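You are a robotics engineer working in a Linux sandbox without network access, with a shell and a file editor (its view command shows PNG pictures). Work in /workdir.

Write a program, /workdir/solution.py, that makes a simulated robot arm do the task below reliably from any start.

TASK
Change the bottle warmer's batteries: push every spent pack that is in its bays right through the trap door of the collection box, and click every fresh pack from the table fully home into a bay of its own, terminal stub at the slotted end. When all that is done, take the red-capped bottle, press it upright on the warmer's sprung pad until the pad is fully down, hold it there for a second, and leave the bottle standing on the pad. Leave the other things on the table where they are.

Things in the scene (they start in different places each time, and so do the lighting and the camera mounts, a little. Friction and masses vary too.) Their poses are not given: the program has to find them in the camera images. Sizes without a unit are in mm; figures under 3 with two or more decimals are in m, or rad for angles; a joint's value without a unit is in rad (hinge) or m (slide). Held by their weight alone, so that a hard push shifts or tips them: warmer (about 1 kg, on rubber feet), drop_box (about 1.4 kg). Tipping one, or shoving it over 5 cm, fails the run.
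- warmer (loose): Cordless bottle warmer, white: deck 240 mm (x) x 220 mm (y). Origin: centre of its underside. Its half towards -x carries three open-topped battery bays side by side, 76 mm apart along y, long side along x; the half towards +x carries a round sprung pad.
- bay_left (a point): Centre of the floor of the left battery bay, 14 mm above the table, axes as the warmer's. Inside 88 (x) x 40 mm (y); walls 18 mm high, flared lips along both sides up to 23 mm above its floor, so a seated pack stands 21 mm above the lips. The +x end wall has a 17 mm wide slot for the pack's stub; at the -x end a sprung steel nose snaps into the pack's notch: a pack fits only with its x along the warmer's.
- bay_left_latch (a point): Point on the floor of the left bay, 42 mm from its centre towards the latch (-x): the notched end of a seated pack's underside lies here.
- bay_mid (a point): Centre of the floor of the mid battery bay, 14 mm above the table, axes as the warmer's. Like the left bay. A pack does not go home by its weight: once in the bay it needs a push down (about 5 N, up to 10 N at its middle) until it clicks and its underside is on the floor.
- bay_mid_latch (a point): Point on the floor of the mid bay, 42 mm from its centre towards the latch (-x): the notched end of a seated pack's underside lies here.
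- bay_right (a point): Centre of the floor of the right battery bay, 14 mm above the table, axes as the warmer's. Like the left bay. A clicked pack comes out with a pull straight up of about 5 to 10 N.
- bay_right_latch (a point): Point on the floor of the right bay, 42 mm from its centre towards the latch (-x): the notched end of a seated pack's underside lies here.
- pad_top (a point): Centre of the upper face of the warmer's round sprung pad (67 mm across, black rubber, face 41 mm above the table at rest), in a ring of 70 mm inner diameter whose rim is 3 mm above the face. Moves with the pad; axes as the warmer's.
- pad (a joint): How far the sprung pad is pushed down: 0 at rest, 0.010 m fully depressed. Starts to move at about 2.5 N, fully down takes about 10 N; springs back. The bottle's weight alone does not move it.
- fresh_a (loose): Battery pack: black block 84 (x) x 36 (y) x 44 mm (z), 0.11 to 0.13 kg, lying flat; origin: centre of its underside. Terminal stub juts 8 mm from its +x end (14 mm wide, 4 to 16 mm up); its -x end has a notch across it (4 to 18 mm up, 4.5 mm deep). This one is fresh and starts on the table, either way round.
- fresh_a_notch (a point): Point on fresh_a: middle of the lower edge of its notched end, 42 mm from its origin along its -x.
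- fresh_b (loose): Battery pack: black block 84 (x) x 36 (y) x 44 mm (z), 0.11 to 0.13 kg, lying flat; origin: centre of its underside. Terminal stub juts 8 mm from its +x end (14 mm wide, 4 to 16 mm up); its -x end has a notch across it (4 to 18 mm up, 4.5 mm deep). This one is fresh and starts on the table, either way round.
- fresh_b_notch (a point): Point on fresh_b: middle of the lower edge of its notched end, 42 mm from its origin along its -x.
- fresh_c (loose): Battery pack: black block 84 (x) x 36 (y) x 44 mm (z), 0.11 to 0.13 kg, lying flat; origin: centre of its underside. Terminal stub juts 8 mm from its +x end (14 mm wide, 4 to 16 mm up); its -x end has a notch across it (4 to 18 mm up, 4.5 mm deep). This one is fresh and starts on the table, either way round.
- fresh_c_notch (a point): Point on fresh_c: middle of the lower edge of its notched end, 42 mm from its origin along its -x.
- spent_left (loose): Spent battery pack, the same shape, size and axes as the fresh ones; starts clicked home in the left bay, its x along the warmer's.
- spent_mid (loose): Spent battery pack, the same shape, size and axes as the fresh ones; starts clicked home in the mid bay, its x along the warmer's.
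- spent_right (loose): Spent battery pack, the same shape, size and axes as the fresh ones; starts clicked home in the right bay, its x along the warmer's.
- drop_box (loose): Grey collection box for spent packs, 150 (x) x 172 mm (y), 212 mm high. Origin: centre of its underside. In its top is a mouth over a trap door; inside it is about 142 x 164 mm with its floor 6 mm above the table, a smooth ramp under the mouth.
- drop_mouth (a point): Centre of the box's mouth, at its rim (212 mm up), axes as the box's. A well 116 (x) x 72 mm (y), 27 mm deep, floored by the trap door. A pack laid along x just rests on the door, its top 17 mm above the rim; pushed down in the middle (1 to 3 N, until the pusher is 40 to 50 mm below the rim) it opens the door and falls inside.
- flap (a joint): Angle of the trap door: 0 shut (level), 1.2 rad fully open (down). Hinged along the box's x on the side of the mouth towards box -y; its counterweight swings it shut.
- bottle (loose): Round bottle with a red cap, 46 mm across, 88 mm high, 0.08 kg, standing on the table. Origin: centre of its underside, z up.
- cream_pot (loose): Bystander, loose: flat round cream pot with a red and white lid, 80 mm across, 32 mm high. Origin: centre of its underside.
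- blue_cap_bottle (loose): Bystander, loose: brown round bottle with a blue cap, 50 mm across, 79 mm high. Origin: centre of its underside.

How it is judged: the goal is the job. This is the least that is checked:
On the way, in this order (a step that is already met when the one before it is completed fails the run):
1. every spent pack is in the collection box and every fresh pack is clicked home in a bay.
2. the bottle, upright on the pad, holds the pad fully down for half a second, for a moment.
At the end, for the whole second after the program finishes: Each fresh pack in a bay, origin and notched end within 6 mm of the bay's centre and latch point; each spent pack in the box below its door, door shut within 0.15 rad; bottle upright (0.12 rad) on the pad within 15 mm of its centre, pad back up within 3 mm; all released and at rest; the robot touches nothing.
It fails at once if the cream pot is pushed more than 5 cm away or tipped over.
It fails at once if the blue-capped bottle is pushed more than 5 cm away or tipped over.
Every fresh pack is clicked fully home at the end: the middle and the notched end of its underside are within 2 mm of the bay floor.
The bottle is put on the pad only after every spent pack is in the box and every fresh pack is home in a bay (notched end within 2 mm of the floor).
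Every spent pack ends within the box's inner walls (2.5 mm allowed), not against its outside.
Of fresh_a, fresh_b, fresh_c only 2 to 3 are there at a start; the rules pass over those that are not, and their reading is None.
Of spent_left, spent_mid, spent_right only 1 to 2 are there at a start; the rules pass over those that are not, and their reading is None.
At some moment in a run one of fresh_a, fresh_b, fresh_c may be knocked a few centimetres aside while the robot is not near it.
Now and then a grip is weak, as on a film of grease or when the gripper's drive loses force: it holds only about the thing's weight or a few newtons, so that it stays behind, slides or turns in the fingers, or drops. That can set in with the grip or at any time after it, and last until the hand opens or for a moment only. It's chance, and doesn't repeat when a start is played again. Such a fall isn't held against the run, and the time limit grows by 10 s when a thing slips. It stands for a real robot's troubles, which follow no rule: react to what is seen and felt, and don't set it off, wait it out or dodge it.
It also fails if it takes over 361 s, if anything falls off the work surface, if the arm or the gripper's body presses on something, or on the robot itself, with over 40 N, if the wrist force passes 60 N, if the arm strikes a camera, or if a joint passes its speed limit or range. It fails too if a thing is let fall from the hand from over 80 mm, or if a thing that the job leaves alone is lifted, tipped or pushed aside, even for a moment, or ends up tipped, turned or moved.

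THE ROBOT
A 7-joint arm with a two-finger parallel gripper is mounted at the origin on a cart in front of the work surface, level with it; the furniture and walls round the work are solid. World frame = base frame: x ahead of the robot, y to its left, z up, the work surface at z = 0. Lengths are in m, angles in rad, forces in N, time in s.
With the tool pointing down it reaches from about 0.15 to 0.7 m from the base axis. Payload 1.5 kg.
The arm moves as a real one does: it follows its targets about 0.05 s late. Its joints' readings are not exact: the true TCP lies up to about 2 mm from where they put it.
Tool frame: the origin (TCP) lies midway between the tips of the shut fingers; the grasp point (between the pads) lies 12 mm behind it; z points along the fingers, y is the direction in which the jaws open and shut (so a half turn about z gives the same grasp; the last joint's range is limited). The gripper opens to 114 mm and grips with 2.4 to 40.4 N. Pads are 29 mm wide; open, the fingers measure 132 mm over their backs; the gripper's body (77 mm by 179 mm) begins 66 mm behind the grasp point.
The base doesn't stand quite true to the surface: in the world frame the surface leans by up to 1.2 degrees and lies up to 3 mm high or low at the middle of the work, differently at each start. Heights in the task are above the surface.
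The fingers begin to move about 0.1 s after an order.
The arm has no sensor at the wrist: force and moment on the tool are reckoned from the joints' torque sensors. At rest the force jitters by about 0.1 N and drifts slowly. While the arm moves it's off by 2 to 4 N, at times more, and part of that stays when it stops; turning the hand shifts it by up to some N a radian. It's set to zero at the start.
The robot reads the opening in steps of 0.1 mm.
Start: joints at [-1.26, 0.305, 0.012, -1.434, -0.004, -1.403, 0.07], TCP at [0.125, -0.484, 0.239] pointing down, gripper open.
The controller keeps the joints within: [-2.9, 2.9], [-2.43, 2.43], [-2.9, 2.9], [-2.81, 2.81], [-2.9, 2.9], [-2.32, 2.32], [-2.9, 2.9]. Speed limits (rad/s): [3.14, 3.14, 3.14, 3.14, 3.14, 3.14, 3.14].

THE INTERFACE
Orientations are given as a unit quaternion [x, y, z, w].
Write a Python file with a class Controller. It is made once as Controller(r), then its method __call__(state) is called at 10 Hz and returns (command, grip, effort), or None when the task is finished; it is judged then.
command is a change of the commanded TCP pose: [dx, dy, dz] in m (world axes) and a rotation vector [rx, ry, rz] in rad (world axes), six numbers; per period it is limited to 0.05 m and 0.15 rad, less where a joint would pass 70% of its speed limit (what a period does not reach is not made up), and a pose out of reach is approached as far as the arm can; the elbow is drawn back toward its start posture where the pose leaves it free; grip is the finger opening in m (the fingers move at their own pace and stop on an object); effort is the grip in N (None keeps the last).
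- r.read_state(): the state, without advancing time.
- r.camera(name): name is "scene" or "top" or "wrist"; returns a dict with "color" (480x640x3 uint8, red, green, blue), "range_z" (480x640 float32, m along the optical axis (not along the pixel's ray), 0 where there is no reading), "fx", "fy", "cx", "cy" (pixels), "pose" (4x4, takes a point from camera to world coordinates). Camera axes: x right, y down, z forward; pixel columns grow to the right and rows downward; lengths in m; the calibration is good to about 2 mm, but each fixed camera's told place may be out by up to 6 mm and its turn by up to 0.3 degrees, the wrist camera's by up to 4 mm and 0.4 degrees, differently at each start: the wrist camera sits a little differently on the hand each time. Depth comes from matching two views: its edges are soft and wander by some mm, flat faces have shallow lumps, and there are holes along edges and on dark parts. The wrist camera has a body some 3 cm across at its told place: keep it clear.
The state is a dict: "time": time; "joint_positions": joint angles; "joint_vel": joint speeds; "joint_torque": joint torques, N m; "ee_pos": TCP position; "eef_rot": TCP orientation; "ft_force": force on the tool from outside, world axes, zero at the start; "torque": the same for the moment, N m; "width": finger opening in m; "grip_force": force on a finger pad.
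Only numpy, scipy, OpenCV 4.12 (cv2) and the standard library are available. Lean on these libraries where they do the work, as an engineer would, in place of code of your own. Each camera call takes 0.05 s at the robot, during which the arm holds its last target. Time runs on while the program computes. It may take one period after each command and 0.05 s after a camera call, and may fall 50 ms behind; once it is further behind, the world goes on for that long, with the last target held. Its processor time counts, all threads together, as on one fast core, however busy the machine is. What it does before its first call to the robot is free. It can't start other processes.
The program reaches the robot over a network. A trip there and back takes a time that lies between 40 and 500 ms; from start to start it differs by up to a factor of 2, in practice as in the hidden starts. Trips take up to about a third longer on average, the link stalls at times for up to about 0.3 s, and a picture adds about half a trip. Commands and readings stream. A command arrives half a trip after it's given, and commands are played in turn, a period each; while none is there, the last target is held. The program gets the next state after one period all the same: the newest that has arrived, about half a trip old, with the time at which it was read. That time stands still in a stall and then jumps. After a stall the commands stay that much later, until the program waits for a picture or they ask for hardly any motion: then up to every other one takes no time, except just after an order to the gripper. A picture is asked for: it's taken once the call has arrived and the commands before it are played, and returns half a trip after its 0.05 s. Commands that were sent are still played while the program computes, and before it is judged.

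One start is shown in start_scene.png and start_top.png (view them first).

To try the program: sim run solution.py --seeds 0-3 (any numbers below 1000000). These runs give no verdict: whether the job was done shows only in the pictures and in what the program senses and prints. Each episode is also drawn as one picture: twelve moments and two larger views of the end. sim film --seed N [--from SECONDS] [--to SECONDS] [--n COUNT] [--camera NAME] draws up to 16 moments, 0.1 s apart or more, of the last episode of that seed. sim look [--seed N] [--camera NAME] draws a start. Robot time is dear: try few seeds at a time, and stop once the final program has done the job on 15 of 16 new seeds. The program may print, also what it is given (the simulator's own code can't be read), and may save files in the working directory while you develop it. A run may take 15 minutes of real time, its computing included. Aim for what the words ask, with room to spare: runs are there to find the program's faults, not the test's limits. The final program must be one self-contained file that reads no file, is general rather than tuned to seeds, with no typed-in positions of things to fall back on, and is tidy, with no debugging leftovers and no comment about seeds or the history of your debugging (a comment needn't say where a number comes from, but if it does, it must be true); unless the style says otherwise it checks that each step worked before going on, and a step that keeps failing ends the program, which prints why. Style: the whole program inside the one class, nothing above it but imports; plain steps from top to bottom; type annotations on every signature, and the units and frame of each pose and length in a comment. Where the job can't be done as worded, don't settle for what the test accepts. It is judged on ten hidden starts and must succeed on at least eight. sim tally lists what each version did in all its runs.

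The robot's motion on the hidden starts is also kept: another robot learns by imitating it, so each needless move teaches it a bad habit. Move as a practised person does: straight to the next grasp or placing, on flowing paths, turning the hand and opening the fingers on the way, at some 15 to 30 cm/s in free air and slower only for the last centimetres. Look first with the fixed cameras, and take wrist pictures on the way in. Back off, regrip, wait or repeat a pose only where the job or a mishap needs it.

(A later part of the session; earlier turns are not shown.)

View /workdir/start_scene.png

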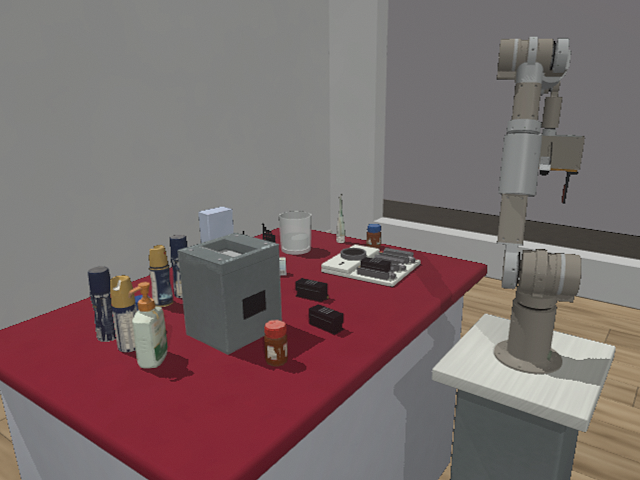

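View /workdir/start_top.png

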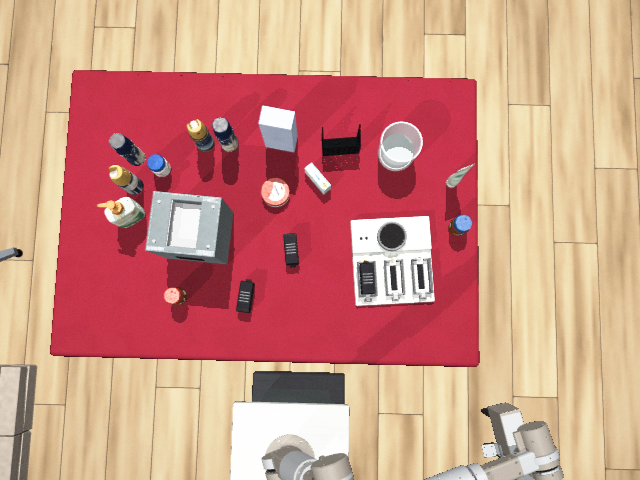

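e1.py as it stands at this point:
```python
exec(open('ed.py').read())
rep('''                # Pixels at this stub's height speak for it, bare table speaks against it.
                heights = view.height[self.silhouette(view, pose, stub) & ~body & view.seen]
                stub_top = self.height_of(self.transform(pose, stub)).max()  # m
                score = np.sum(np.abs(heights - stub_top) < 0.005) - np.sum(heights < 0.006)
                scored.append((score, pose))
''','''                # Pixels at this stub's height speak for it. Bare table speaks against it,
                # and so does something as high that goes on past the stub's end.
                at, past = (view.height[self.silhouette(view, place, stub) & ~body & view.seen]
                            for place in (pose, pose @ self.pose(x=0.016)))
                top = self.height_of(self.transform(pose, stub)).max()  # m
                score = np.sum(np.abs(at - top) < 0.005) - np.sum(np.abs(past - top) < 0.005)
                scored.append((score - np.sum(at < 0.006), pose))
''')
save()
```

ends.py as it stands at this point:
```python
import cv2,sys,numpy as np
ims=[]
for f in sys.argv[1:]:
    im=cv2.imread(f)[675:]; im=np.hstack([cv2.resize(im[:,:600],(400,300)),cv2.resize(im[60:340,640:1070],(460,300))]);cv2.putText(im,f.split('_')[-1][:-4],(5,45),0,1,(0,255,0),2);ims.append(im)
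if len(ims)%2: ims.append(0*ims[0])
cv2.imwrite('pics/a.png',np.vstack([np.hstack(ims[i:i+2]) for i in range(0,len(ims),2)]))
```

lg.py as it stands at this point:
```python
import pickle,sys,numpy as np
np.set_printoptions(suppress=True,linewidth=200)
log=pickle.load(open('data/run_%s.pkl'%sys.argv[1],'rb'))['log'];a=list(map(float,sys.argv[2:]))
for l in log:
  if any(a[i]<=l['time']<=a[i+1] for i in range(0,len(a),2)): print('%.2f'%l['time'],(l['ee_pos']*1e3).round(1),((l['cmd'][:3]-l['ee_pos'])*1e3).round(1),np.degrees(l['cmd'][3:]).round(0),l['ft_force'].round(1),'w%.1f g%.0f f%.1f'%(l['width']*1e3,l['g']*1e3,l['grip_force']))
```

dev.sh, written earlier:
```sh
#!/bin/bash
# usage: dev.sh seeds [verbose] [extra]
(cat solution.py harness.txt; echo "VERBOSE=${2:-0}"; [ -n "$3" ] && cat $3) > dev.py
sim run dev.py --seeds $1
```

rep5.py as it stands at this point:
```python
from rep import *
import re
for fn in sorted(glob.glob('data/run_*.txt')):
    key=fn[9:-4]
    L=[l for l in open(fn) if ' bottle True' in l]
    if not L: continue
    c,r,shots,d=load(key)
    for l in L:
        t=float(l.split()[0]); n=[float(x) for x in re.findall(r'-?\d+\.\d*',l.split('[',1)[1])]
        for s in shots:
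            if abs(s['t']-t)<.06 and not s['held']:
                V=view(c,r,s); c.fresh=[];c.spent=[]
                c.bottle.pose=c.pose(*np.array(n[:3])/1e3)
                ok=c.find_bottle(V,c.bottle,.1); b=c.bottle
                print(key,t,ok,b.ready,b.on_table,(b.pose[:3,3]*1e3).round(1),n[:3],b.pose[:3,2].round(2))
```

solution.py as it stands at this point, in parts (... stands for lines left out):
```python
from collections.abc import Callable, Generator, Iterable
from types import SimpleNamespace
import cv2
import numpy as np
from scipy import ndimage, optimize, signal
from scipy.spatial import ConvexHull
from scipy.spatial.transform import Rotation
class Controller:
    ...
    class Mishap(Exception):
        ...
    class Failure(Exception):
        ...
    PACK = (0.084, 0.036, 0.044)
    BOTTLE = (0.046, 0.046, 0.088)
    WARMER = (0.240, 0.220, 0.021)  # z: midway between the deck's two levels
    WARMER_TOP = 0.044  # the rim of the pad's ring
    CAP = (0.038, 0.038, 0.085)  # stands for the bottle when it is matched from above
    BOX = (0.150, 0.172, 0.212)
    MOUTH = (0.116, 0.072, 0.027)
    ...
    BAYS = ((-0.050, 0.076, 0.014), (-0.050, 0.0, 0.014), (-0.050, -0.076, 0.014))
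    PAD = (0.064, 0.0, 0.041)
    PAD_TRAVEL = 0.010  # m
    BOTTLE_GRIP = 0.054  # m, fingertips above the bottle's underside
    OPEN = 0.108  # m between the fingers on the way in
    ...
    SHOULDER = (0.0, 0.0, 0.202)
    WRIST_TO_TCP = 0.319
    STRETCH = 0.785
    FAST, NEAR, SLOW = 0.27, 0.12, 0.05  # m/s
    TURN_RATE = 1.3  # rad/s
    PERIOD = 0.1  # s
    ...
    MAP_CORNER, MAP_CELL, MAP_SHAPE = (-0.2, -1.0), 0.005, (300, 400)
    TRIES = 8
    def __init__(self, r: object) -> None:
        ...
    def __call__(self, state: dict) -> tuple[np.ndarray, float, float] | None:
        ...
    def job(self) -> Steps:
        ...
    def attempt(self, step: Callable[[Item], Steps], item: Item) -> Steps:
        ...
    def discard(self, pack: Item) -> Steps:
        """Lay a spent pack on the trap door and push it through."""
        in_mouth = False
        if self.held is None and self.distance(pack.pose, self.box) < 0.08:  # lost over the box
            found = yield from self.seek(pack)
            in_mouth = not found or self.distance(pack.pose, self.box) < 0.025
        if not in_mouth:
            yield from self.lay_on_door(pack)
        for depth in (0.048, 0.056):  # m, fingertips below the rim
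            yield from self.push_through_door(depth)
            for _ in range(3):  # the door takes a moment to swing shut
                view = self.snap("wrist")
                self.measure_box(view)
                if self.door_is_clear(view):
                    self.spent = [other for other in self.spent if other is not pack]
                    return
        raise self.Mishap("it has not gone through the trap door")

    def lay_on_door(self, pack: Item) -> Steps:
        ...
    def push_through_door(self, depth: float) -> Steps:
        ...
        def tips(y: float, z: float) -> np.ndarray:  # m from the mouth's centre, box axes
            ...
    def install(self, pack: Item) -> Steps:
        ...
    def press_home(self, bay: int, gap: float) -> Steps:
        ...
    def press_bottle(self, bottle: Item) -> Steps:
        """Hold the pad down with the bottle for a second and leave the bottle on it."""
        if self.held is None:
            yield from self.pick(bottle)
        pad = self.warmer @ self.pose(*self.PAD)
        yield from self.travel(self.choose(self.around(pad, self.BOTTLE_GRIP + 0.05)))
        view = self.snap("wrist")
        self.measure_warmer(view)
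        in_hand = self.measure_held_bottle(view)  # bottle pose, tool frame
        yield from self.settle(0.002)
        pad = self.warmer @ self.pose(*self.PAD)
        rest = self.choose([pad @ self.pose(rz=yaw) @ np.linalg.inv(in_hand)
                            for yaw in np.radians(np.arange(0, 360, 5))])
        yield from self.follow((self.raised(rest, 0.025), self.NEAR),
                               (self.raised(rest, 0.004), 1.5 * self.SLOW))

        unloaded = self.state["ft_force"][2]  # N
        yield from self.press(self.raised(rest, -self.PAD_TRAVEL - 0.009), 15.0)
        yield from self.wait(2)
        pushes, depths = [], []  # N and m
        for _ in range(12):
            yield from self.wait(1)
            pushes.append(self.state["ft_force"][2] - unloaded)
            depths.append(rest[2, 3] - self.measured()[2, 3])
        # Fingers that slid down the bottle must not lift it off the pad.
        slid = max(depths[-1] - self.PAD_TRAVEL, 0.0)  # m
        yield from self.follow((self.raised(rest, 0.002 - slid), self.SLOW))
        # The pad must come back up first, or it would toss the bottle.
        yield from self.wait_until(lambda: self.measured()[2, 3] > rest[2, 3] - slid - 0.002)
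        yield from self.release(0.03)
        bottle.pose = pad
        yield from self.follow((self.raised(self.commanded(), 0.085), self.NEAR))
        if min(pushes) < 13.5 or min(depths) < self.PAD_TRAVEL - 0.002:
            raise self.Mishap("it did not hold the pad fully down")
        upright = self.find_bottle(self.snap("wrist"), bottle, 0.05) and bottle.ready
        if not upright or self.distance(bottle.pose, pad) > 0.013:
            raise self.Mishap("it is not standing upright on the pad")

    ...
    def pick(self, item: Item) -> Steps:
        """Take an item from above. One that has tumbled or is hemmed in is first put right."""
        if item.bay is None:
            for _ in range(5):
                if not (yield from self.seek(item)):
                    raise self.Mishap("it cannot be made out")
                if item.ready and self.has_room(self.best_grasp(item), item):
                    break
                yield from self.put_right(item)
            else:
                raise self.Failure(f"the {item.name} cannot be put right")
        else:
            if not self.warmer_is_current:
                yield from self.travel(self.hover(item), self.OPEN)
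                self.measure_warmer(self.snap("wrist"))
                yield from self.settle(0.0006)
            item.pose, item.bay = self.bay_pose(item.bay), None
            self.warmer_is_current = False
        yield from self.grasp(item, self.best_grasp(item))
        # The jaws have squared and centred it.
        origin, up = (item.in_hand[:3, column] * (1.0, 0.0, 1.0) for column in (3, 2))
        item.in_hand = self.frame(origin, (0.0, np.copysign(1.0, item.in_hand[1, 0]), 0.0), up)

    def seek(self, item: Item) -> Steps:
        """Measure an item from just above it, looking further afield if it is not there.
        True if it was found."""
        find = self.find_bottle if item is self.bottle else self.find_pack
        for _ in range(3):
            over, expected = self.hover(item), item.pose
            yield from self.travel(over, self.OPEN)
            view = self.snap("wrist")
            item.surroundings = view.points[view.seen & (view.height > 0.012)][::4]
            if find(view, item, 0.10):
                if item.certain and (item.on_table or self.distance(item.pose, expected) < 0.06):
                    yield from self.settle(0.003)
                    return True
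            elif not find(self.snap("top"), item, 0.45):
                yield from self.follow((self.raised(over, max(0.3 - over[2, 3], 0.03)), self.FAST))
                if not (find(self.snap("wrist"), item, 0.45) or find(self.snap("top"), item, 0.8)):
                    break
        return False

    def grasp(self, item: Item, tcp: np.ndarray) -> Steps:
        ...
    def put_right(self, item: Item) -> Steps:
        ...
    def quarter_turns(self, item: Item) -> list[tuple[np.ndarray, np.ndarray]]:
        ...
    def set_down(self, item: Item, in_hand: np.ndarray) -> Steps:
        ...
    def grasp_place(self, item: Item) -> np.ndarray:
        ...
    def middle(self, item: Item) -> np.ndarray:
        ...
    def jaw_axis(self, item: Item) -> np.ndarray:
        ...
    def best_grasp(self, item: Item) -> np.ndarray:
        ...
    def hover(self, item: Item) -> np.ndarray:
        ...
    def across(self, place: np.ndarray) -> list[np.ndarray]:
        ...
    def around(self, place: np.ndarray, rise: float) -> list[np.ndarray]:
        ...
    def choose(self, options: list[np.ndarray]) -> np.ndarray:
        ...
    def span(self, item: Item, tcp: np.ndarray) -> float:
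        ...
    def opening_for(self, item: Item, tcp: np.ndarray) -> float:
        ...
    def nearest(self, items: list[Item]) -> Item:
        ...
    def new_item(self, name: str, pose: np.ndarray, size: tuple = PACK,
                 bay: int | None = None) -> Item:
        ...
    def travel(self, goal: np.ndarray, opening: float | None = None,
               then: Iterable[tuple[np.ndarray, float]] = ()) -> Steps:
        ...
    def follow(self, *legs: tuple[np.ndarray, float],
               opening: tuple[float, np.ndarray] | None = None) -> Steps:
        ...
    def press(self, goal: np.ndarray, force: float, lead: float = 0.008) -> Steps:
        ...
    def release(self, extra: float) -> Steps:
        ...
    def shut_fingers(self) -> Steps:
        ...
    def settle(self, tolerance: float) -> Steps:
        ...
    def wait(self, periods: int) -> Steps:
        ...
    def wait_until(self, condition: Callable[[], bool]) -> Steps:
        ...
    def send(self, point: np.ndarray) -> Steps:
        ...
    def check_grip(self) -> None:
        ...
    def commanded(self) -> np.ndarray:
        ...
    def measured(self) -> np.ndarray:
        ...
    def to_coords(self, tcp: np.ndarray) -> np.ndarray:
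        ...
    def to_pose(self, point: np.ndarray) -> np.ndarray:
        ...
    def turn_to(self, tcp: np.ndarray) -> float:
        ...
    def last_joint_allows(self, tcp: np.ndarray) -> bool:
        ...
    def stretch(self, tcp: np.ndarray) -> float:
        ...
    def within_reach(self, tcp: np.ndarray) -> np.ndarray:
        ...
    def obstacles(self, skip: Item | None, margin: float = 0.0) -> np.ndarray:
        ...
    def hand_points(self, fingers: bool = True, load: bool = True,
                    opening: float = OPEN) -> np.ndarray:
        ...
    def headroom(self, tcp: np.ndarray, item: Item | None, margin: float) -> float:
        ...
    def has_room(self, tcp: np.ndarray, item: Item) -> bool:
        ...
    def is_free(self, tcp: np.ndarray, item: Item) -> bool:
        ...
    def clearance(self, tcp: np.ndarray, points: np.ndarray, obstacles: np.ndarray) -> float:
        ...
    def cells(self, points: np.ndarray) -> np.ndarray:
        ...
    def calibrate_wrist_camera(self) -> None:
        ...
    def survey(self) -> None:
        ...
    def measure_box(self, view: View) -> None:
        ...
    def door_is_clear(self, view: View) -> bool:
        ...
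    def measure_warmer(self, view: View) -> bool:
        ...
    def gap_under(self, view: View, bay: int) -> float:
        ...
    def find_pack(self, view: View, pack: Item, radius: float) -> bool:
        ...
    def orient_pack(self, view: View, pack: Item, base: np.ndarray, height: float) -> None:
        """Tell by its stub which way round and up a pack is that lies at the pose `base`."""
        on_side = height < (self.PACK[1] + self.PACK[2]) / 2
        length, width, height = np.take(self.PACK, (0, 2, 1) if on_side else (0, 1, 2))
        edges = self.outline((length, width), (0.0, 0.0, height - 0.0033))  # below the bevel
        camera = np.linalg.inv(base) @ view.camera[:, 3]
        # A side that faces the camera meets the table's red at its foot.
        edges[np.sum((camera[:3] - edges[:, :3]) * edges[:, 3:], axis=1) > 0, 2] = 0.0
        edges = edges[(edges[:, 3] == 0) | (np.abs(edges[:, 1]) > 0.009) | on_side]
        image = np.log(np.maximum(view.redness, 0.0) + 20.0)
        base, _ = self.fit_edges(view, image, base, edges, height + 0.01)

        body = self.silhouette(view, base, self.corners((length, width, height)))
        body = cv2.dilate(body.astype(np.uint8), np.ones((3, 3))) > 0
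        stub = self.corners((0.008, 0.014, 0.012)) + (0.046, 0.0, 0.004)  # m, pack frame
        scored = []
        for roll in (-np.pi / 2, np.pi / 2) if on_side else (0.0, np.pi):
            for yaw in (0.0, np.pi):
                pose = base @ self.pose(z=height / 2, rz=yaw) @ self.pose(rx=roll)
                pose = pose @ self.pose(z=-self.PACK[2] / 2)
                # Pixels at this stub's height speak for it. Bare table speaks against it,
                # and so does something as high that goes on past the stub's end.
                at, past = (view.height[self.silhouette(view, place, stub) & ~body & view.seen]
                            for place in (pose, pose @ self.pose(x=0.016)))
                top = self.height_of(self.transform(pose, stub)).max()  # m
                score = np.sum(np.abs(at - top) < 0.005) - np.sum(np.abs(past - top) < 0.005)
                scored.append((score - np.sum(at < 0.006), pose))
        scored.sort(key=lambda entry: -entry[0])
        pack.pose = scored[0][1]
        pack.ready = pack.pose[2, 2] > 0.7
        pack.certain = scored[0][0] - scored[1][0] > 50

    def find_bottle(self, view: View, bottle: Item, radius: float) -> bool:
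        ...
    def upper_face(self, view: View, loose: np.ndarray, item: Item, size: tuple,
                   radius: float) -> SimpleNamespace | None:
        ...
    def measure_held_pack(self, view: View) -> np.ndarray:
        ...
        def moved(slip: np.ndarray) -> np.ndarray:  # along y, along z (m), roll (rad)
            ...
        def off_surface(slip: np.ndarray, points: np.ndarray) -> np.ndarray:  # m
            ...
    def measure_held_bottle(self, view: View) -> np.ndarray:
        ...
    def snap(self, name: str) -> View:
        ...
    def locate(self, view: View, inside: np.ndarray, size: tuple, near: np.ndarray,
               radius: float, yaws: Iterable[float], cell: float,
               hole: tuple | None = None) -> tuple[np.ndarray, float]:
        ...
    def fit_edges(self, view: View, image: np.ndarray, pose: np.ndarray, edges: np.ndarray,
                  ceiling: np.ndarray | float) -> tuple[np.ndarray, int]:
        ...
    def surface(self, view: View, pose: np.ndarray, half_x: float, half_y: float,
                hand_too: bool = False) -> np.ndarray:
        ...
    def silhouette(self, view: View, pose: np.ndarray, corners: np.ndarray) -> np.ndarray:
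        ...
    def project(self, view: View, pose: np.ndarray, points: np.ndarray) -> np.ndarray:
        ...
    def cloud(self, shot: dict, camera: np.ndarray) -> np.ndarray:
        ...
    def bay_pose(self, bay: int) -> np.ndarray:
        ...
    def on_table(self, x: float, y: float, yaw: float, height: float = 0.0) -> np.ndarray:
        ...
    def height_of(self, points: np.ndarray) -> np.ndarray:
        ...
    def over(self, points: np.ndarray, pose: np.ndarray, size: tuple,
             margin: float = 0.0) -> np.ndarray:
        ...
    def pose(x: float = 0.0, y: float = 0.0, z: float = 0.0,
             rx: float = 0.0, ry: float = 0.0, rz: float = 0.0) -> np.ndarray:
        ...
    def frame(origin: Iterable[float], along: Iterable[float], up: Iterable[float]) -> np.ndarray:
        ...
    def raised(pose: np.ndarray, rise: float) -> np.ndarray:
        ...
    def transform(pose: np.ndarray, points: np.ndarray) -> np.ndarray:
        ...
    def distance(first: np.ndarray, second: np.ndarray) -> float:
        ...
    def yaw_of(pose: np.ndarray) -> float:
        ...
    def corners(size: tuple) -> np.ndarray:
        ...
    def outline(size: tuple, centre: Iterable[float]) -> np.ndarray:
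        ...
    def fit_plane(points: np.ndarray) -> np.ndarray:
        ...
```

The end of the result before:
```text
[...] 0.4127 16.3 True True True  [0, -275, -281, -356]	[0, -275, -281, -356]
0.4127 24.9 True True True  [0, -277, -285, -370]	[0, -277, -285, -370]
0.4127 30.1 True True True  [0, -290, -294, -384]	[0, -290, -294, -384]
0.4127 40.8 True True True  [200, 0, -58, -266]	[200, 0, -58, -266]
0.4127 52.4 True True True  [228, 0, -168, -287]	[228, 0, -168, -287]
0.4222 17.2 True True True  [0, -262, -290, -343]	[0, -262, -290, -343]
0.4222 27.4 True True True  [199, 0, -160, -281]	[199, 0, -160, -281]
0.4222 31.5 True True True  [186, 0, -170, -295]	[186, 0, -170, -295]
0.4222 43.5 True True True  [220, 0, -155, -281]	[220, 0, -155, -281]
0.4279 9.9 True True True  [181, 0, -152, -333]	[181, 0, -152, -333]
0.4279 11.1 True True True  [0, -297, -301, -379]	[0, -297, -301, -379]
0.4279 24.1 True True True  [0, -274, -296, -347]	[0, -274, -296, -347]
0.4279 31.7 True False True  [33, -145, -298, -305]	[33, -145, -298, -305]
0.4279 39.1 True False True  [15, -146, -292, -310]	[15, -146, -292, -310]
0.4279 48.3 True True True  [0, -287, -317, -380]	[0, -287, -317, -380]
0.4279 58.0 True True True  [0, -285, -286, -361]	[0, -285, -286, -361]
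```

```bash
cd /workdir && cat > e1.py <<'EOF'
exec(open('ed.py').read())
rep('''        for _ in range(3):
            over, expected = self.hover(item), item.pose
''','''        for look in range(3):
            over, expected = self.hover(item), item.pose
''')
rep('''                if item.certain and (item.on_table or self.distance(item.pose, expected) < 0.06):
''','''                near = self.distance(item.pose, expected) < 0.06
                if (item.certain and (item.on_table or near)) or (look > 0 and near):
''')
rep('''        pack.ready = pack.pose[2, 2] > 0.7
        pack.certain = scored[0][0] - scored[1][0] > 50
''','''        pack.certain = scored[0][0] - scored[1][0] > 50
        pack.ready = pack.certain and pack.pose[2, 2] > 0.7
''')
rep('''"""Take an item from above. One that has tumbled or is hemmed in is first put right."""''',
'''"""Take an item from above. One that has tumbled, is hemmed in or does not show
        which way round it is, is first put right."""''')
save()
EOF
python3 e1.py; cat > inj5.txt <<'EOF'
Logged=Controller
class Controller(Logged):
    def gap_under(s,*a):
        x=super().gap_under(*a)
        if not hasattr(s,'faked'): s.faked=1; return .007
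        return x
    def job(s):
        s.target=s.to_coords(s.measured()); s.calibrate_wrist_camera(); s.survey()
        yield from s.attempt(s.install,s.nearest(s.fresh))
EOF
./dev.sh 11 1 inj5.txt | grep -v -e settle -e edges | cut -c1-150 | head -30; sim run solution.py --seeds 100-103
```

```text
seed 11: ran (16.99 s, 0.39 s of it while the program computed)
  peaks (forces smoothed over 0.04 s; joint_speed as a share of its limit): {'wrist_N': 20.61, 'joint_speed': 0.28}
  printed:
    0.0 mount [-3.8  0.8  1.9] spent [0, 2] fresh 3 W [ 527.4 -241.5   -1.2] [ -0.4  -0.3 -10. ] B [604.8 293.2  -4.8] [-0.4 -0.3 -6. ]
    3.4 pack True 0.1 [455.9   0.8  -4.6] [-0.4  0.1  1.6] True True True [0.94, 0.0]
    4.4 grasp fresh pack [455.9   1.   17.4] [179.9  -0.4 -88.4]
    8.5 inhand [-0.8  0.  21.2] [-180.    0.  -90.] exp [-0.  -0.  21.4] [180.   0. -90.]
    11.0 press short 2.0 Fz [0, 1, 1, 1, 2, 0, 0, 1, 1, 0, -1, 4] Fxy [2.9 1.6] lat [0.4 0.3]
    11.9 gap 0.23
    11.9 s, fresh pack: not home yet, pressing on it.
    14.4 press short 5.9 Fz [1, 0, -1, 0, 2, 1, 2, 2, 1] Fxy [0.9 1.1] lat [ 0.6 -0.1]
    15.4 gap 0.31
    Done.
    key 0.3657
seed 11 drawn, picture: /workdir/pics/film_27_11.png
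1 run
seed 100: ran (53.68 s, 0.38 s of it while the program computed)
  peaks (forces smoothed over 0.04 s; joint_speed as a share of its limit): {'wrist_N': 24.56, 'joint_speed': 0.39}
  printed:
    Done.
seed 101: ran (75.73 s, 1.05 s of it while the program computed)
  peaks (forces smoothed over 0.04 s; joint_speed as a share of its limit): {'wrist_N': 18.71, 'joint_speed': 0.47}
  printed:
    64.1 s, bottle: it did not hold the pad fully down.
    Done.
seed 102: ran (62.72 s, 0.77 s of it while the program computed)
  peaks (forces smoothed over 0.04 s; joint_speed as a share of its limit): {'wrist_N': 25.29, 'joint_speed': 0.41}
  printed:
    Done.
seed 103: ran (55.07 s, 0.86 s of it while the program computed)
  peaks (forces smoothed over 0.04 s; joint_speed as a share of its limit): {'wrist_N': 25.58, 'joint_speed': 0.51}
  printed:
    19.0 s, fresh pack: it has slipped from the fingers.
    Done.
seed 100 drawn, picture: /workdir/pics/film_31_100.png
seed 101 drawn, picture: /workdir/pics/film_31_101.png
seed 102 drawn, picture: /workdir/pics/film_31_102.png
seed 103 drawn, picture: /workdir/pics/film_31_103.png
4 run
```

```bash
cd /workdir && python3 ends.py pics/film_31_10*; cp pics/a.png pics/b.png; sim film --seed 101 --from 58 --to 66 --n 12 --camera wrist; sim tally | tail -2
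```

View /workdir/pics/b.png

```text
picture: /workdir/pics/part_3_101.png
version 16, dev.py: 1 runs, on seeds 11; peak wrist force 21 N, highest fall 0 mm, largest shift of a thing to be left alone 0 mm
version 17, solution.py as it stands: 4 runs, on seeds 100-103; peak wrist force 26 N, highest fall 71 mm, largest shift of a thing to be left alone 0 mm
```

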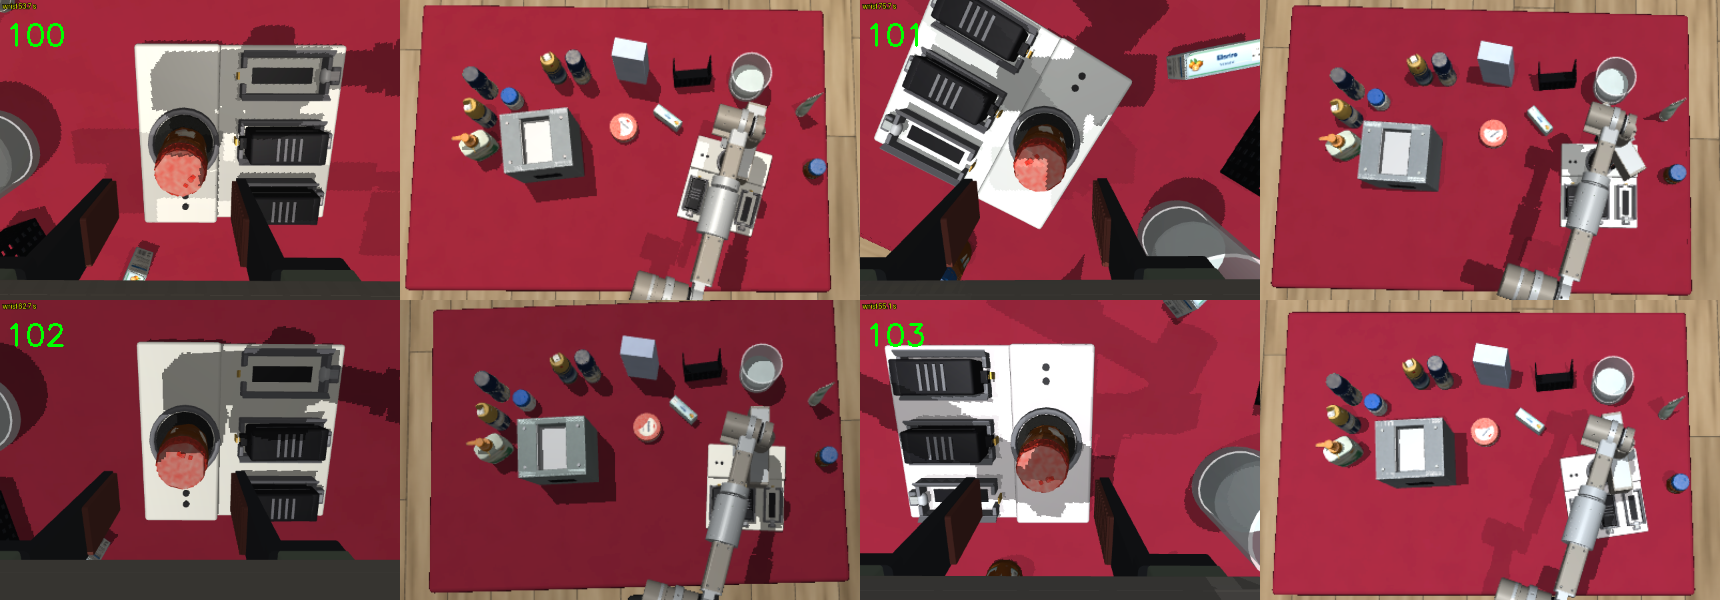

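View /workdir/pics/part_3_101.png

```bash
cd /workdir && sim tally | tail -4; sim --help; python3 lg.py 0.3657 0 0 >/dev/null; grep -h -A0 "press short" data/run_0.3695.txt data/run_0.3780.txt data/run_0.3869.txt data/run_0.3878.txt data/run_0.4089.txt data/run_0.4222.txt | cut -c1-110 | head -50
```

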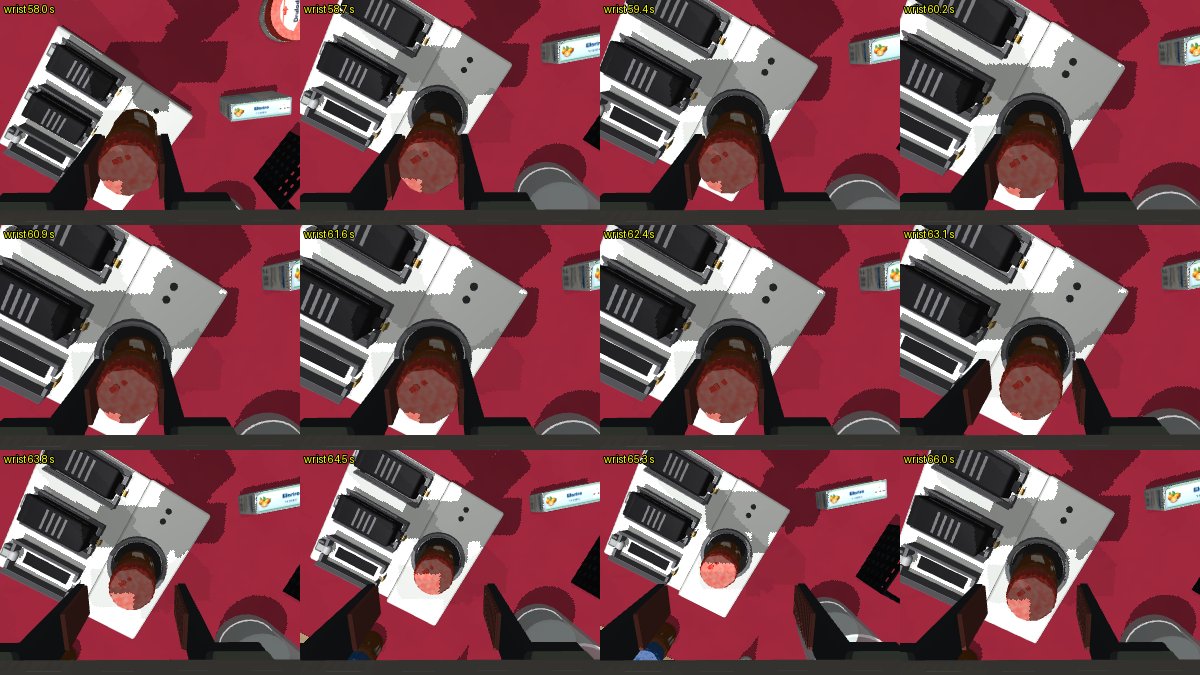

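```text
version 14, dev.py: 1 runs, on seeds 10; peak wrist force 33 N, highest fall 44 mm, largest shift of a thing to be left alone 0 mm
version 15, dev.py: 1 runs, on seeds 11; peak wrist force 30 N, highest fall 44 mm, largest shift of a thing to be left alone 0 mm
version 16, dev.py: 1 runs, on seeds 11; peak wrist force 21 N, highest fall 0 mm, largest shift of a thing to be left alone 0 mm
version 17, solution.py as it stands: 4 runs, on seeds 100-103; peak wrist force 26 N, highest fall 71 mm, largest shift of a thing to be left alone 0 mm
usage: sim [-h] {run,look,film,tally} ...

positional arguments:
  {run,look,film,tally}

options:
  -h, --help            show this help message and exit
12.8 press short 6.2 Fz [-2, -2, -2, 0, -1, -2, 1, 1] Fxy [1.5 2.4] lat [ 0.6 -6.1]
13.6 press short 3.5 Fz [2, 1, 1, 3, -2, -2, 3, 1] Fxy [1.2 4. ] lat [0.2 1.7]
--
27.3 press short 3.8 Fz [-2, -3, -2, -2, -4, -2, -3, -2, -1, -2, -3, -2] Fxy [2.5 2.9] lat [ 0.8 -0.1]
--
37.8 press short 5.8 Fz [-1, -1, -1, -1, -2, 0, 2, 1] Fxy [2.  2.8] lat [ 0.5 -6.9]
38.6 press short 3.2 Fz [0, -1, 1, -1, -1, 0, 1, -1] Fxy [2.8 2.8] lat [ 0.3 -1.8]
--
51.2 press short 3.6 Fz [-2, -2, -1, -2, -3, -2, -2, -1, -2, -1, -2, -1] Fxy [1.3 1.7] lat [0.4 0. ]
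--
62.4 press short 3.9 Fz [-2, -3, -2, -4, -2, -1, -4, -1, 1, -1, -3, -3] Fxy [3.  2.1] lat [-0.2  0.2]
--
75.7 press short 9.4 Fz [-2, 0, -2, 0, 1, 3, 5, 6, 8, 13] Fxy [3.7 1.9] lat [-0.5  0.6]
--
12.8 press short 8.6 Fz [0, 0, 0, -1, 1, 2, 6, 5] Fxy [2.6 3. ] lat [ 0.9 -9.3]
13.6 press short 8.6 Fz [5, 1, -1, -1, 1, 0, 1, 1] Fxy [3.2 2.3] lat [-0.9 -3.4]
--
28.8 press short 3.4 Fz [-2, -1, 1, -2, -2, 0, 0, -2, 0, 0, 0, 0, -1] Fxy [4.6 1.7] lat [ 0.3 -0.1]
--
43.4 press short 3.4 Fz [-2, -1, 1, -1, -1, 0, -1, 0, 1, 0, -1, 0, -2] Fxy [4.8 1.4] lat [ 0.5 -0.1]
--
56.5 press short 9.1 Fz [-2, -1, 0, 0, 1, -1, 3, 4, 4, 7, 7, 8, 10] Fxy [2.2 2.3] lat [-1.3 -0.7]
--
12.6 press short 8.4 Fz [-1, -1, 0, 0, 0, 1, 4, 3] Fxy [1.3 2. ] lat [ 4.5 -9.4]
13.4 press short 7.3 Fz [5, 4, 1, 1, 1, 1, 2, 1] Fxy [1.6 4.5] lat [-0.9 -4.7]
--
24.3 press short 3.8 Fz [-2, -2, -1, -2, -2, -1, -1, 0, -1, -1, -2] Fxy [2.5 1.8] lat [0.8 0.3]
--
33.7 press short 3.7 Fz [0, 0, -1, -1, -2, -1, 1, 2, 0, -1, -2] Fxy [3.  1.6] lat [0.2 0.4]
--
46.0 press short 4.4 Fz [0, -2, -1, -1, 0, 0, 1, -1, -1, -2, -1, 0, -1, 0, -2, 0, 2, -1, 0, -2, -1, -2] Fxy [3
--
58.9 press short 9.2 Fz [-1, 0, 0, 1, 4, 5, 6, 7, 13] Fxy [6.1 2.1] lat [0.2 0.4]
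--
13.1 press short 7.6 Fz [0, 1, 0, 0, 0, -1, 2, 3] Fxy [1.4 3.5] lat [ 1.8 -9.9]
13.9 press short 4.0 Fz [2, 2, 1, 0, 0, 6, 1, 2] Fxy [1.6 5.1] lat [-1.2 -1.7]
--
24.0 press short 4.2 Fz [0, 0, 0, -1, -1, -2, -2, 0, 0, 0, -1, -2] Fxy [3.  2.7] lat [ 0.2 -0. ]
--
33.9 press short 4.2 Fz [0, -1, -1, -1, 0, -1, -1, 1, 0, -2, -1, -2] Fxy [3.9 2.8] lat [0.4 0.5]
--
46.3 press short 4.2 Fz [-2, -1, -1, -1, -1, -1, -2, 1, 2, 0, -1, -2] Fxy [5.8 6.1] lat [ 0.7 -0.3]
--
58.9 press short 9.9 Fz [-1, 0, 1, 0, 3, 5, 6, 7, 11] Fxy [5.3 6.7] lat [ 0.1 -0.2]
--
13.1 press short 3.0 Fz [0, 2, 1, 0, -1, 1, 3, 2] Fxy [1.5 2.3] lat [  0.5 -10.2]
13.9 press short 6.4 Fz [1, -1, 0, 0, -1, 1, 3, 2] Fxy [2.  2.1] lat [2.2 0.4]
--
24.7 press short 3.4 Fz [-2, -1, 0, -1, -3, -1, -1, 0, 0, 0, -2, -2] Fxy [2.7 2.7] lat [ 0.2 -0.3]
--
```

```bash
cd /workdir && ./dev.sh 101 1 | grep -v -e settle -e edges | cut -c1-150 | tail -22; sim tally | tail -1; cat > hold.py <<'EOF'
import pickle,glob,numpy as np
for fn in sorted(glob.glob('data/run_*.txt')):
    L=open(fn).read().split('\n'); log=pickle.load(open(fn[:-3]+'pkl','rb'))['log']; b=False
    for l in L:
        if 'grasp' in l: b='bottle' in l
        if b and 'press short' in l:
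            t=float(l.split()[0]); S=[x for x in log if t-1.2<x['time']<t+1.6]
            print(fn[9:-4],t,[int(round(x['ft_force'][2])) for x in S],'err',round((S[-4]['ee_pos'][2]-S[-4]['cmd'][2])*1e3,1))
EOF
python3 hold.py
```

```text
    24.9 gap 0.32
    24.9 grasp spent pack [ 523.8 -249.2   34.5] [-179.1   -0.3  -88.8]
    31.1 box [616.2 298.5  -3.9] [-0.4 -0.9 -2. ] 0.58
    31.1 inhand [ 1.3  0.  24.5] [179.7   0.  -90. ] exp [ 0.5  0.  21.8] [180.   0. -90.]
    34.7 press short 3.2 Fz [0, 0, 1, 1, -1, 3, 4, 2] Fxy [2.1 1.8] lat [ 1.9 -6.1]
    35.4 press short 8.4 Fz [2, 1, 3, 2, 0, -2, 2] Fxy [2.6 3.2] lat [-1.3  0.3]
    36.7 box [616.2 298.5  -4. ] [-0.4 -0.9 -2. ] 0.74
    36.7 door True 10529 [-1.  -0.6  0.1  0.7  1.1]
    39.0 pack True 0.1 [419.6 -28.   -5.2] [   0.4    0.8 -177.1] True True True [0.96, 0.0]
    39.2 grasp fresh pack [419.3 -27.9  16.8] [-179.2   -0.4  -87.1]
    44.9 inhand [ 0.6  0.  22.2] [-179.8    0.    90. ] exp [ 0.4  0.  22. ] [-180.    0.   90.]
    47.3 press short 3.2 Fz [-1, -2, 0, 0, 1, 0, 1, 0, 0, -1, -1] Fxy [1.6 4. ] lat [1.9 1.9]
    48.2 gap 0.33
    52.0 bottle True 0.1 [434.5 322.5  -7.4] [-1.1 -0.5 36.8] True True 0.89
    52.4 grasp bottle [433.5 323.   46.6] [179.9   1.2 146.8]
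    58.3 inhand [-0.2  0.  53.5] [179.5   0.   90. ] exp [-0.2 -0.  53.5] [180.   0.  90.]
    60.4 press short 9.1 Fz [0, 0, -1, 3, 4, 6, 7, 8, 12] Fxy [2.4 4.4] lat [0.5 0.4]
    64.2 bottle True 0.05 [ 636.8 -247.1   42.5] [ -0.   -1.1 -21.2] False True 0.63
    Done.
    key 0.3495
seed 101 drawn, picture: /workdir/pics/film_32_101.png
1 run
version 18, dev.py: 1 runs, on seeds 101; peak wrist force 24 N, highest fall 72 mm, largest shift of a thing to be left alone 0 mm
0.3495 60.4 [-1, 0, 0, 0, 0, -1, 3, 4, 6, 7, 8, 12, 16, 19, 20, 21, 22, 22, 22, 22, 22, 22, 22, 22, 22, 22, 23, 23] err 7.7
0.3973 70.6 [-3, -2, -1, -1, -2, -1, 0, 3, 3, 3, 2, 4, 3, 3, 3, 2, 3, 3, 4, 4, 4, 4, 3, 3, 3, 2, 2, 1] err -1.3
0.3973 80.2 [-3, -2, -1, -1, -1, -2, 2, 4, 4, 7, 12, 15, 18, 18, 18, 18, 18, 18, 18, 18, 19, 18, 19, 19, 19, 19, 18, 18] err 7.8
0.4127 76.3 [9, 9, 9, 9, 9, 9, 8, 8, 8, 8, 9, 8, 9, 8, 8, 8, 8, 4, 3, 4, 4, 2, 2, -1, 0, -1, -1, -2] err -12.9
0.4127 88.0 [0, 0, 0, 0, 1, 0, 4, 4, 5, 7, 12, 18, 22, 23, 24, 24, 24, 25, 25, 25, 25, 25, 25, 25, 25, 25, 25, 24] err 7.6
0.4279 84.6 [1, -1, 0, 0, -1, 0, 1, 0, 1, -1, -1, -1, 13, 22, 25, 25, 24, 24, 16, 10, 10, 10, 9, 1, 1, 0, -1, -1] err -5.6
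0.4279 95.3 [-3, -2, -2, -2, -2, -1, -2, -2, -1, -1, 2, 4, 8, 8, 8, 7, 6, 4, 0, -1, -1, -1, -2, -1, -1, -2, -2, -2] err -11.7
0.4279 105.6 [1, 0, -2, -1, 0, 3, 3, 6, 6, 8, 10, 15, 19, 20, 21, 22, 22, 23, 23, 23, 24, 24, 24, 24, 24, 24, 24, 23] err 7.6
```

```bash
cd /workdir && cat > e1.py <<'EOF'
exec(open('ed.py').read())
rep('''self.raised(rest, -self.PAD_TRAVEL - 0.009), 15.0)''','''self.raised(rest, -self.PAD_TRAVEL - 0.015), 17.0, lead=0.009)''')
save()
EOF
python3 e1.py; cat > inj6.txt <<'EOF'
Logged=Controller
class Controller(Logged):
    def job(s):
        s.target=s.to_coords(s.measured()); s.calibrate_wrist_camera(); s.survey()
        yield from s.attempt(s.discard,s.nearest(s.spent))
EOF
python3 lg.py 0.3495 33.6 36.3 | cut -c1-120; ./dev.sh 101 1 inj6.txt | grep -v -e settle -e edges | cut -c1-150 | tail -10; sim tally | tail -2;  python3 lg.py 0.3495 11.3 14.3 | cut -c1-120; sim film --seed 101 --from 12.2 --to 13.9 --n 16 --camera wrist
```

```text
33.61 [612.6 291.7 236. ] [-0.4 -1.3  0.1] [ -0.  -1. -92.] [-0.2  1.  -0.5] w90.7 g0 f0.0
33.71 [612.4 291.8 235.9] [-0.2 -1.4  0.2] [ -0.  -1. -92.] [-0.6  2.3 -0.6] w83.0 g0 f0.0
33.81 [612.6 291.3 235.9] [-0.4 -0.8  0.2] [ -0.  -1. -92.] [-1.5  0.7 -0.1] w72.1 g0 f0.0
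33.91 [612.6 290.9 235.9] [-0.2  4.  -5.4] [ -0.  -1. -92.] [-0.7  0.5 -0.2] w60.9 g0 f0.0
34.01 [612.7 290.6 236. ] [ -0.1   8.8 -11.1] [ -0.  -1. -92.] [0.  0.5 0.1] w49.6 g0 f0.0
34.11 [612.4 291.1 236.1] [  0.4  10.6 -14. ] [ -0.  -1. -92.] [ 1.  -0.4  1.2] w38.4 g0 f0.0
34.21 [614.8 297.5 233.6] [ -1.9   6.1 -14. ] [ -0.  -1. -92.] [-0.1  1.2  0.8] w27.0 g0 f0.0
34.31 [613.7 301.7 227.5] [ -0.6   6.4 -13.5] [ -0.  -1. -92.] [-0.2  0.7 -0.9] w15.7 g0 f0.0
34.41 [612.7 303.3 223.9] [  0.6   8.1 -14. ] [ -0.  -1. -92.] [-0.6  0.7  2.7] w4.5 g0 f0.7
34.51 [613.9 307.5 219.2] [ -0.4   7.6 -14. ] [ -0.  -1. -92.] [-2.1  1.1  3.5] w0.6 g0 f1.2
34.61 [613.8 314.  212.6] [-0.2  2.2 -8.7] [ -0.  -1. -92.] [0.2 1.8 2. ] w0.4 g0 f0.8
34.71 [612.3 318.8 207.1] [ 1.4 -2.7 -9.6] [ -0.  -1. -92.] [0.3 2.5 1.9] w0.4 g0 f1.0
34.81 [612.6 319.8 203.9] [  1.2  -3.7 -12.8] [ -0.  -1. -92.] [0.3 1.7 1.4] w0.4 g0 f1.1
34.91 [613.2 319.7 200.2] [  0.7  -3.7 -15.5] [ -0.  -1. -92.] [-2.6  3.2  3.4] w0.4 g0 f1.3
35.01 [612.6 316.2 192.9] [  1.3  -0.3 -14.6] [ -0.  -1. -92.] [1.1 1.  1.9] w0.4 g0 f0.0
35.11 [614.6 313.1 186.4] [ -0.6   2.8 -14.5] [ -0.  -1. -92.] [-0.5  1.1 -0.1] w0.4 g0 f0.0
35.21 [616.4 313.  180.9] [ -2.3   2.9 -15.4] [ -0.  -1. -92.] [ 1.4  0.9 -2.3] w0.4 g0 f0.0
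35.31 [616.1 313.7 174.7] [ -1.9   2.2 -14.8] [ -0.  -1. -92.] [-1.2  2.1  1.9] w0.4 g0 f0.8
35.41 [615.9 313.7 168.3] [-1.7  2.1 -8. ] [ -0.  -1. -92.] [0.9 1.5 2.4] w0.4 g0 f0.7
35.51 [615.5 314.9 162. ] [-1.3  0.8  2. ] [ -0.  -1. -92.] [-0.6  1.4  0.9] w0.4 g0 f0.6
35.61 [614.7 315.6 159.3] [-0.7 -0.1 13.9] [ -0.  -1. -92.] [0.1 2.4 0.5] w0.4 g0 f0.5
35.71 [613.5 315.7 159.6] [ 0.4 -0.5 25.1] [ -0.  -1. -92.] [-0.3  1.3  0.8] w0.4 g0 f0.5
35.81 [612.7 315.6 165.5] [ 1.  -0.7 30.9] [ -0.  -1. -92.] [0.1 2.1 0.5] w0.4 g0 f0.6
35.91 [612.9 315.9 175.4] [ 0.6 -1.4 32.7] [ -0.  -1. -92.] [-0.5  2.6  0.8] w0.4 g0 f0.6
36.01 [613.  315.3 187.6] [ 0.2 -1.8 32.1] [ -0.  -1. -92.] [ 0.2  1.  -0.2] w0.4 g108 f0.0
36.11 [613.7 313.5 199.2] [-0.8 -2.5 31.8] [ -0.  -1. -92.] [-0.5 -0.9  0.2] w0.4 g108 f0.0
36.21 [612.9 314.2 210.7] [-0.3 -6.5 31.5] [ -0.  -1. -92.] [-1.   1.1 -0.7] w0.6 g108 f0.0
    9.0 box [616.1 298.5  -4. ] [-0.4 -0.9 -2. ] 0.56
    9.0 inhand [-1.7  0.  23.3] [178.8   0.  -90. ] exp [ 1.7  0.  21.7] [180.   0. -90.]
    12.7 press short 2.4 Fz [1, 0, -1, 1, 1, 2, 1, 1] Fxy [1.8 1.4] lat [ 2.1 -6.3]
    13.4 press short 8.4 Fz [1, 2, 2, 1, 1, 7, 2] Fxy [1.2 3.5] lat [-1.   0.8]
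    14.7 box [616.1 298.5  -4. ] [-0.4 -0.9 -2. ] 0.75
    14.7 door True 10535 [-1.  -0.6  0.1  0.8  1.2]
    Done.
    key 0.3495
seed 101 drawn, picture: /workdir/pics/film_33_101.png
1 run
version 19, dev.py: 1 runs, on seeds 101; peak wrist force 7 N, highest fall 70 mm, largest shift of a thing to be left alone 0 mm
The program as it stands hasn't run.
11.39 [613.  293.2 234.2] [-0.8 -2.7  1.9] [ -0.  -1. -92.] [-1.6  0.8 -0. ] w90.9 g0 f0.0
11.49 [611.6 290.9 235.9] [ 0.6 -0.5  0.1] [ -0.  -1. -92.] [0.1 0.3 0.2] w90.9 g0 f0.0
11.59 [612.3 291.7 235.9] [-0.1 -1.3  0.2] [ -0.  -1. -92.] [ 0.1  0.  -0.6] w90.7 g0 f0.0
11.69 [612.5 292.2 235.8] [-0.3 -1.8  0.2] [ -0.  -1. -92.] [-1.4  0.2 -0.6] w83.0 g0 f0.0
11.79 [612.6 291.7 235.9] [-0.4 -1.3  0.1] [ -0.  -1. -92.] [-1.4  0.4  0.1] w72.1 g0 f0.0
11.89 [612.6 291.2 236.1] [-0.2  3.7 -5.6] [ -0.  -1. -92.] [-0.3  1.2  0.7] w60.9 g0 f0.0
11.99 [612.8 290.7 236.2] [ -0.1   8.6 -11.4] [ -0.  -1. -92.] [-0.9  1.4  0.2] w49.6 g0 f0.0
12.09 [612.6 291.1 236.3] [  0.2  10.3 -14. ] [ -0.  -1. -92.] [-1.8  0.5 -0.7] w38.4 g0 f0.0
12.19 [615.  297.7 233.2] [ -2.1   6.3 -14. ] [ -0.  -1. -92.] [0.5 0.1 0.5] w27.0 g0 f0.0
12.29 [614.1 301.9 227.2] [ -1.    6.5 -13.6] [ -0.  -1. -92.] [1.5 0.3 1. ] w15.7 g0 f0.0
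12.39 [612.9 303.3 223.5] [  0.5   8.3 -14. ] [ -0.  -1. -92.] [-0.2  0.7  1.9] w4.5 g0 f0.6
12.49 [614.5 308.2 218.3] [ -0.9   7.6 -14. ] [ -0.  -1. -92.] [-1.5  1.3  0.6] w0.6 g0 f0.9
12.59 [613.6 314.1 212. ] [-0.1  2.1 -8.1] [ -0.  -1. -92.] [0.8 0.5 1.4] w0.4 g0 f0.6
12.69 [612.5 319.  206.3] [ 1.2 -2.9 -8.8] [ -0.  -1. -92.] [-1.2  3.5  1. ] w0.4 g0 f0.9
12.79 [612.8 319.  203.3] [  0.9  -2.9 -12.2] [ -0.  -1. -92.] [0.4 2.7 2.1] w0.4 g0 f0.6
12.89 [613.6 318.9 200.1] [  0.3  -3.  -15.4] [ -0.  -1. -92.] [-1.   2.1  2. ] w0.4 g0 f1.9
12.99 [613.  316.8 192.8] [  1.   -0.8 -14.6] [ -0.  -1. -92.] [-0.5  1.1  0.9] w0.4 g0 f0.0
13.09 [613.7 314.2 186.6] [  0.3   1.7 -14.7] [ -0.  -1. -92.] [-0.2  1.   0.8] w0.4 g0 f0.0
13.19 [616.  313.3 180.8] [ -1.9   2.5 -15.3] [ -0.  -1. -92.] [-0.3  1.1  6.8] w0.4 g0 f4.4
13.29 [615.7 313.7 174.9] [ -1.5   2.1 -15. ] [ -0.  -1. -92.] [-0.   1.6  1.7] w0.4 g0 f0.8
13.39 [615.6 313.9 168.3] [-1.3  1.9 -8.1] [ -0.  -1. -92.] [ 0.3 -0.5  2.2] w0.4 g0 f0.7
13.49 [615.4 315.  162. ] [-1.3  0.7  2. ] [ -0.  -1. -92.] [0.4 0.4 2.7] w0.4 g0 f0.6
13.59 [615.4 316.1 159.2] [-1.4 -0.7 14. ] [ -0.  -1. -92.] [-0.5  1.9  0.6] w0.4 g0 f0.5
13.69 [613.8 315.9 159.6] [ 0.1 -0.8 25.2] [ -0.  -1. -92.] [-1.2  1.8 -0.3] w0.4 g0 f0.5
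13.79 [613.  315.8 165.5] [ 0.7 -0.9 30.9] [ -0.  -1. -92.] [-1.2  2.2 -1.2] w0.4 g0 f0.6
13.89 [613.1 316.  175.4] [ 0.3 -1.5 32.6] [ -0.  -1. -92.] [-1.7  0.6  1. ] w0.4 g0 f0.6
13.99 [613.3 315.3 187.5] [-0.1 -1.9 32.1] [ -0.  -1. -92.] [ 0.7  0.3 -1.2] w0.4 g108 f0.0
14.09 [614.1 313.4 199.1] [-1.1 -2.5 31.8] [ -0.  -1. -92.] [-0.4  0.4 -1.8] w0.4 g108 f0.0
14.19 [613.2 314.2 210.6] [-0.5 -6.5 31.6] [ -0.  -1. -92.] [-0.2  1.5 -1. ] w0.6 g108 f0.0
14.29 [612.9 312.5 222. ] [-0.5 -8.1 31.2] [ -0.  -1. -92.] [-1.2  1.8 -1.4] w8.3 g108 f0.0
picture: /workdir/pics/part_4_101.png
```

View /workdir/pics/part_4_101.png

```bash
cd /workdir && python3 lg.py 0.3657 0 0; sim film --seed 101 --from 9.3 --to 12.3 --n 16 --camera wrist
```

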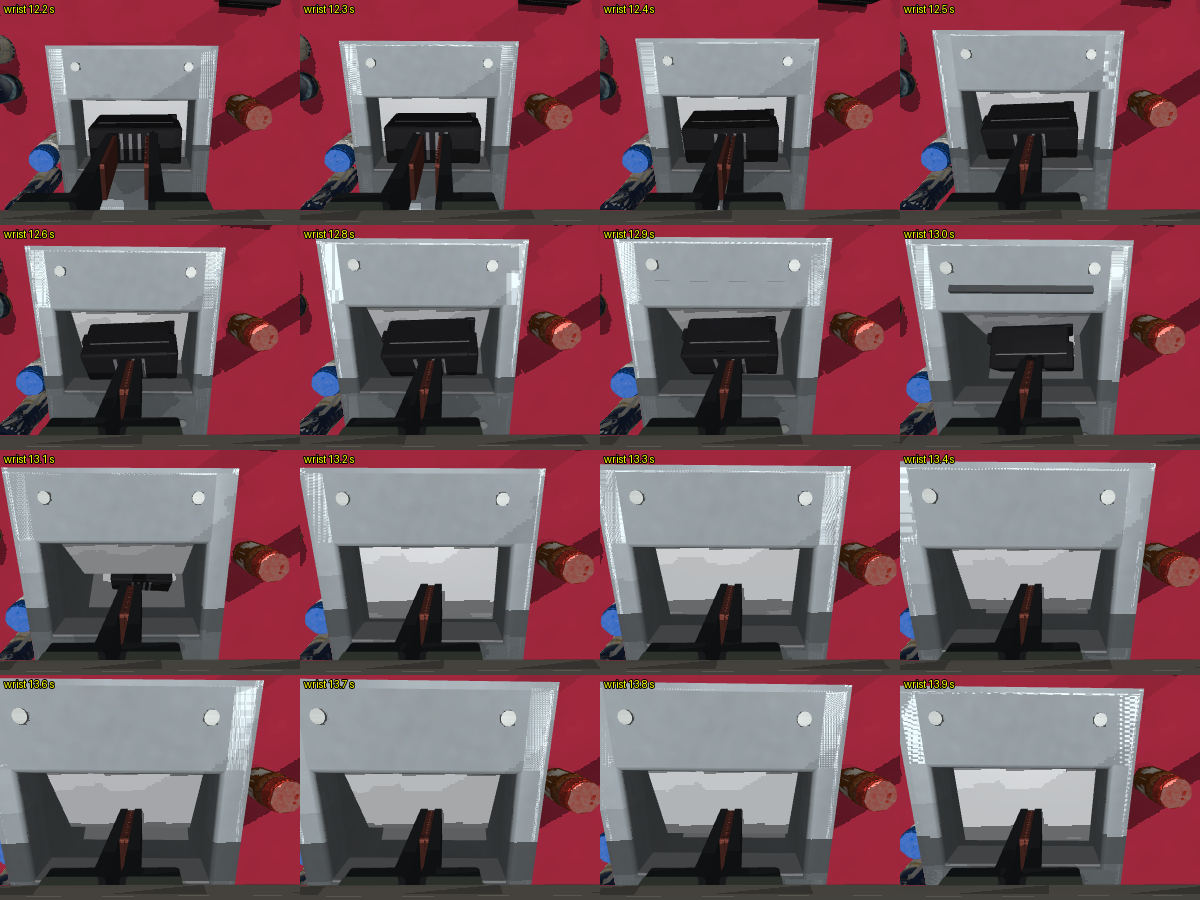

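```text
0.00 [ 128.7 -483.7  238.2] [ 0.1  0.1 -0. ] [  0.  -0. -75.] [0. 0. 0.] w114.2 g108 f0.0
picture: /workdir/pics/part_5_101.png
```

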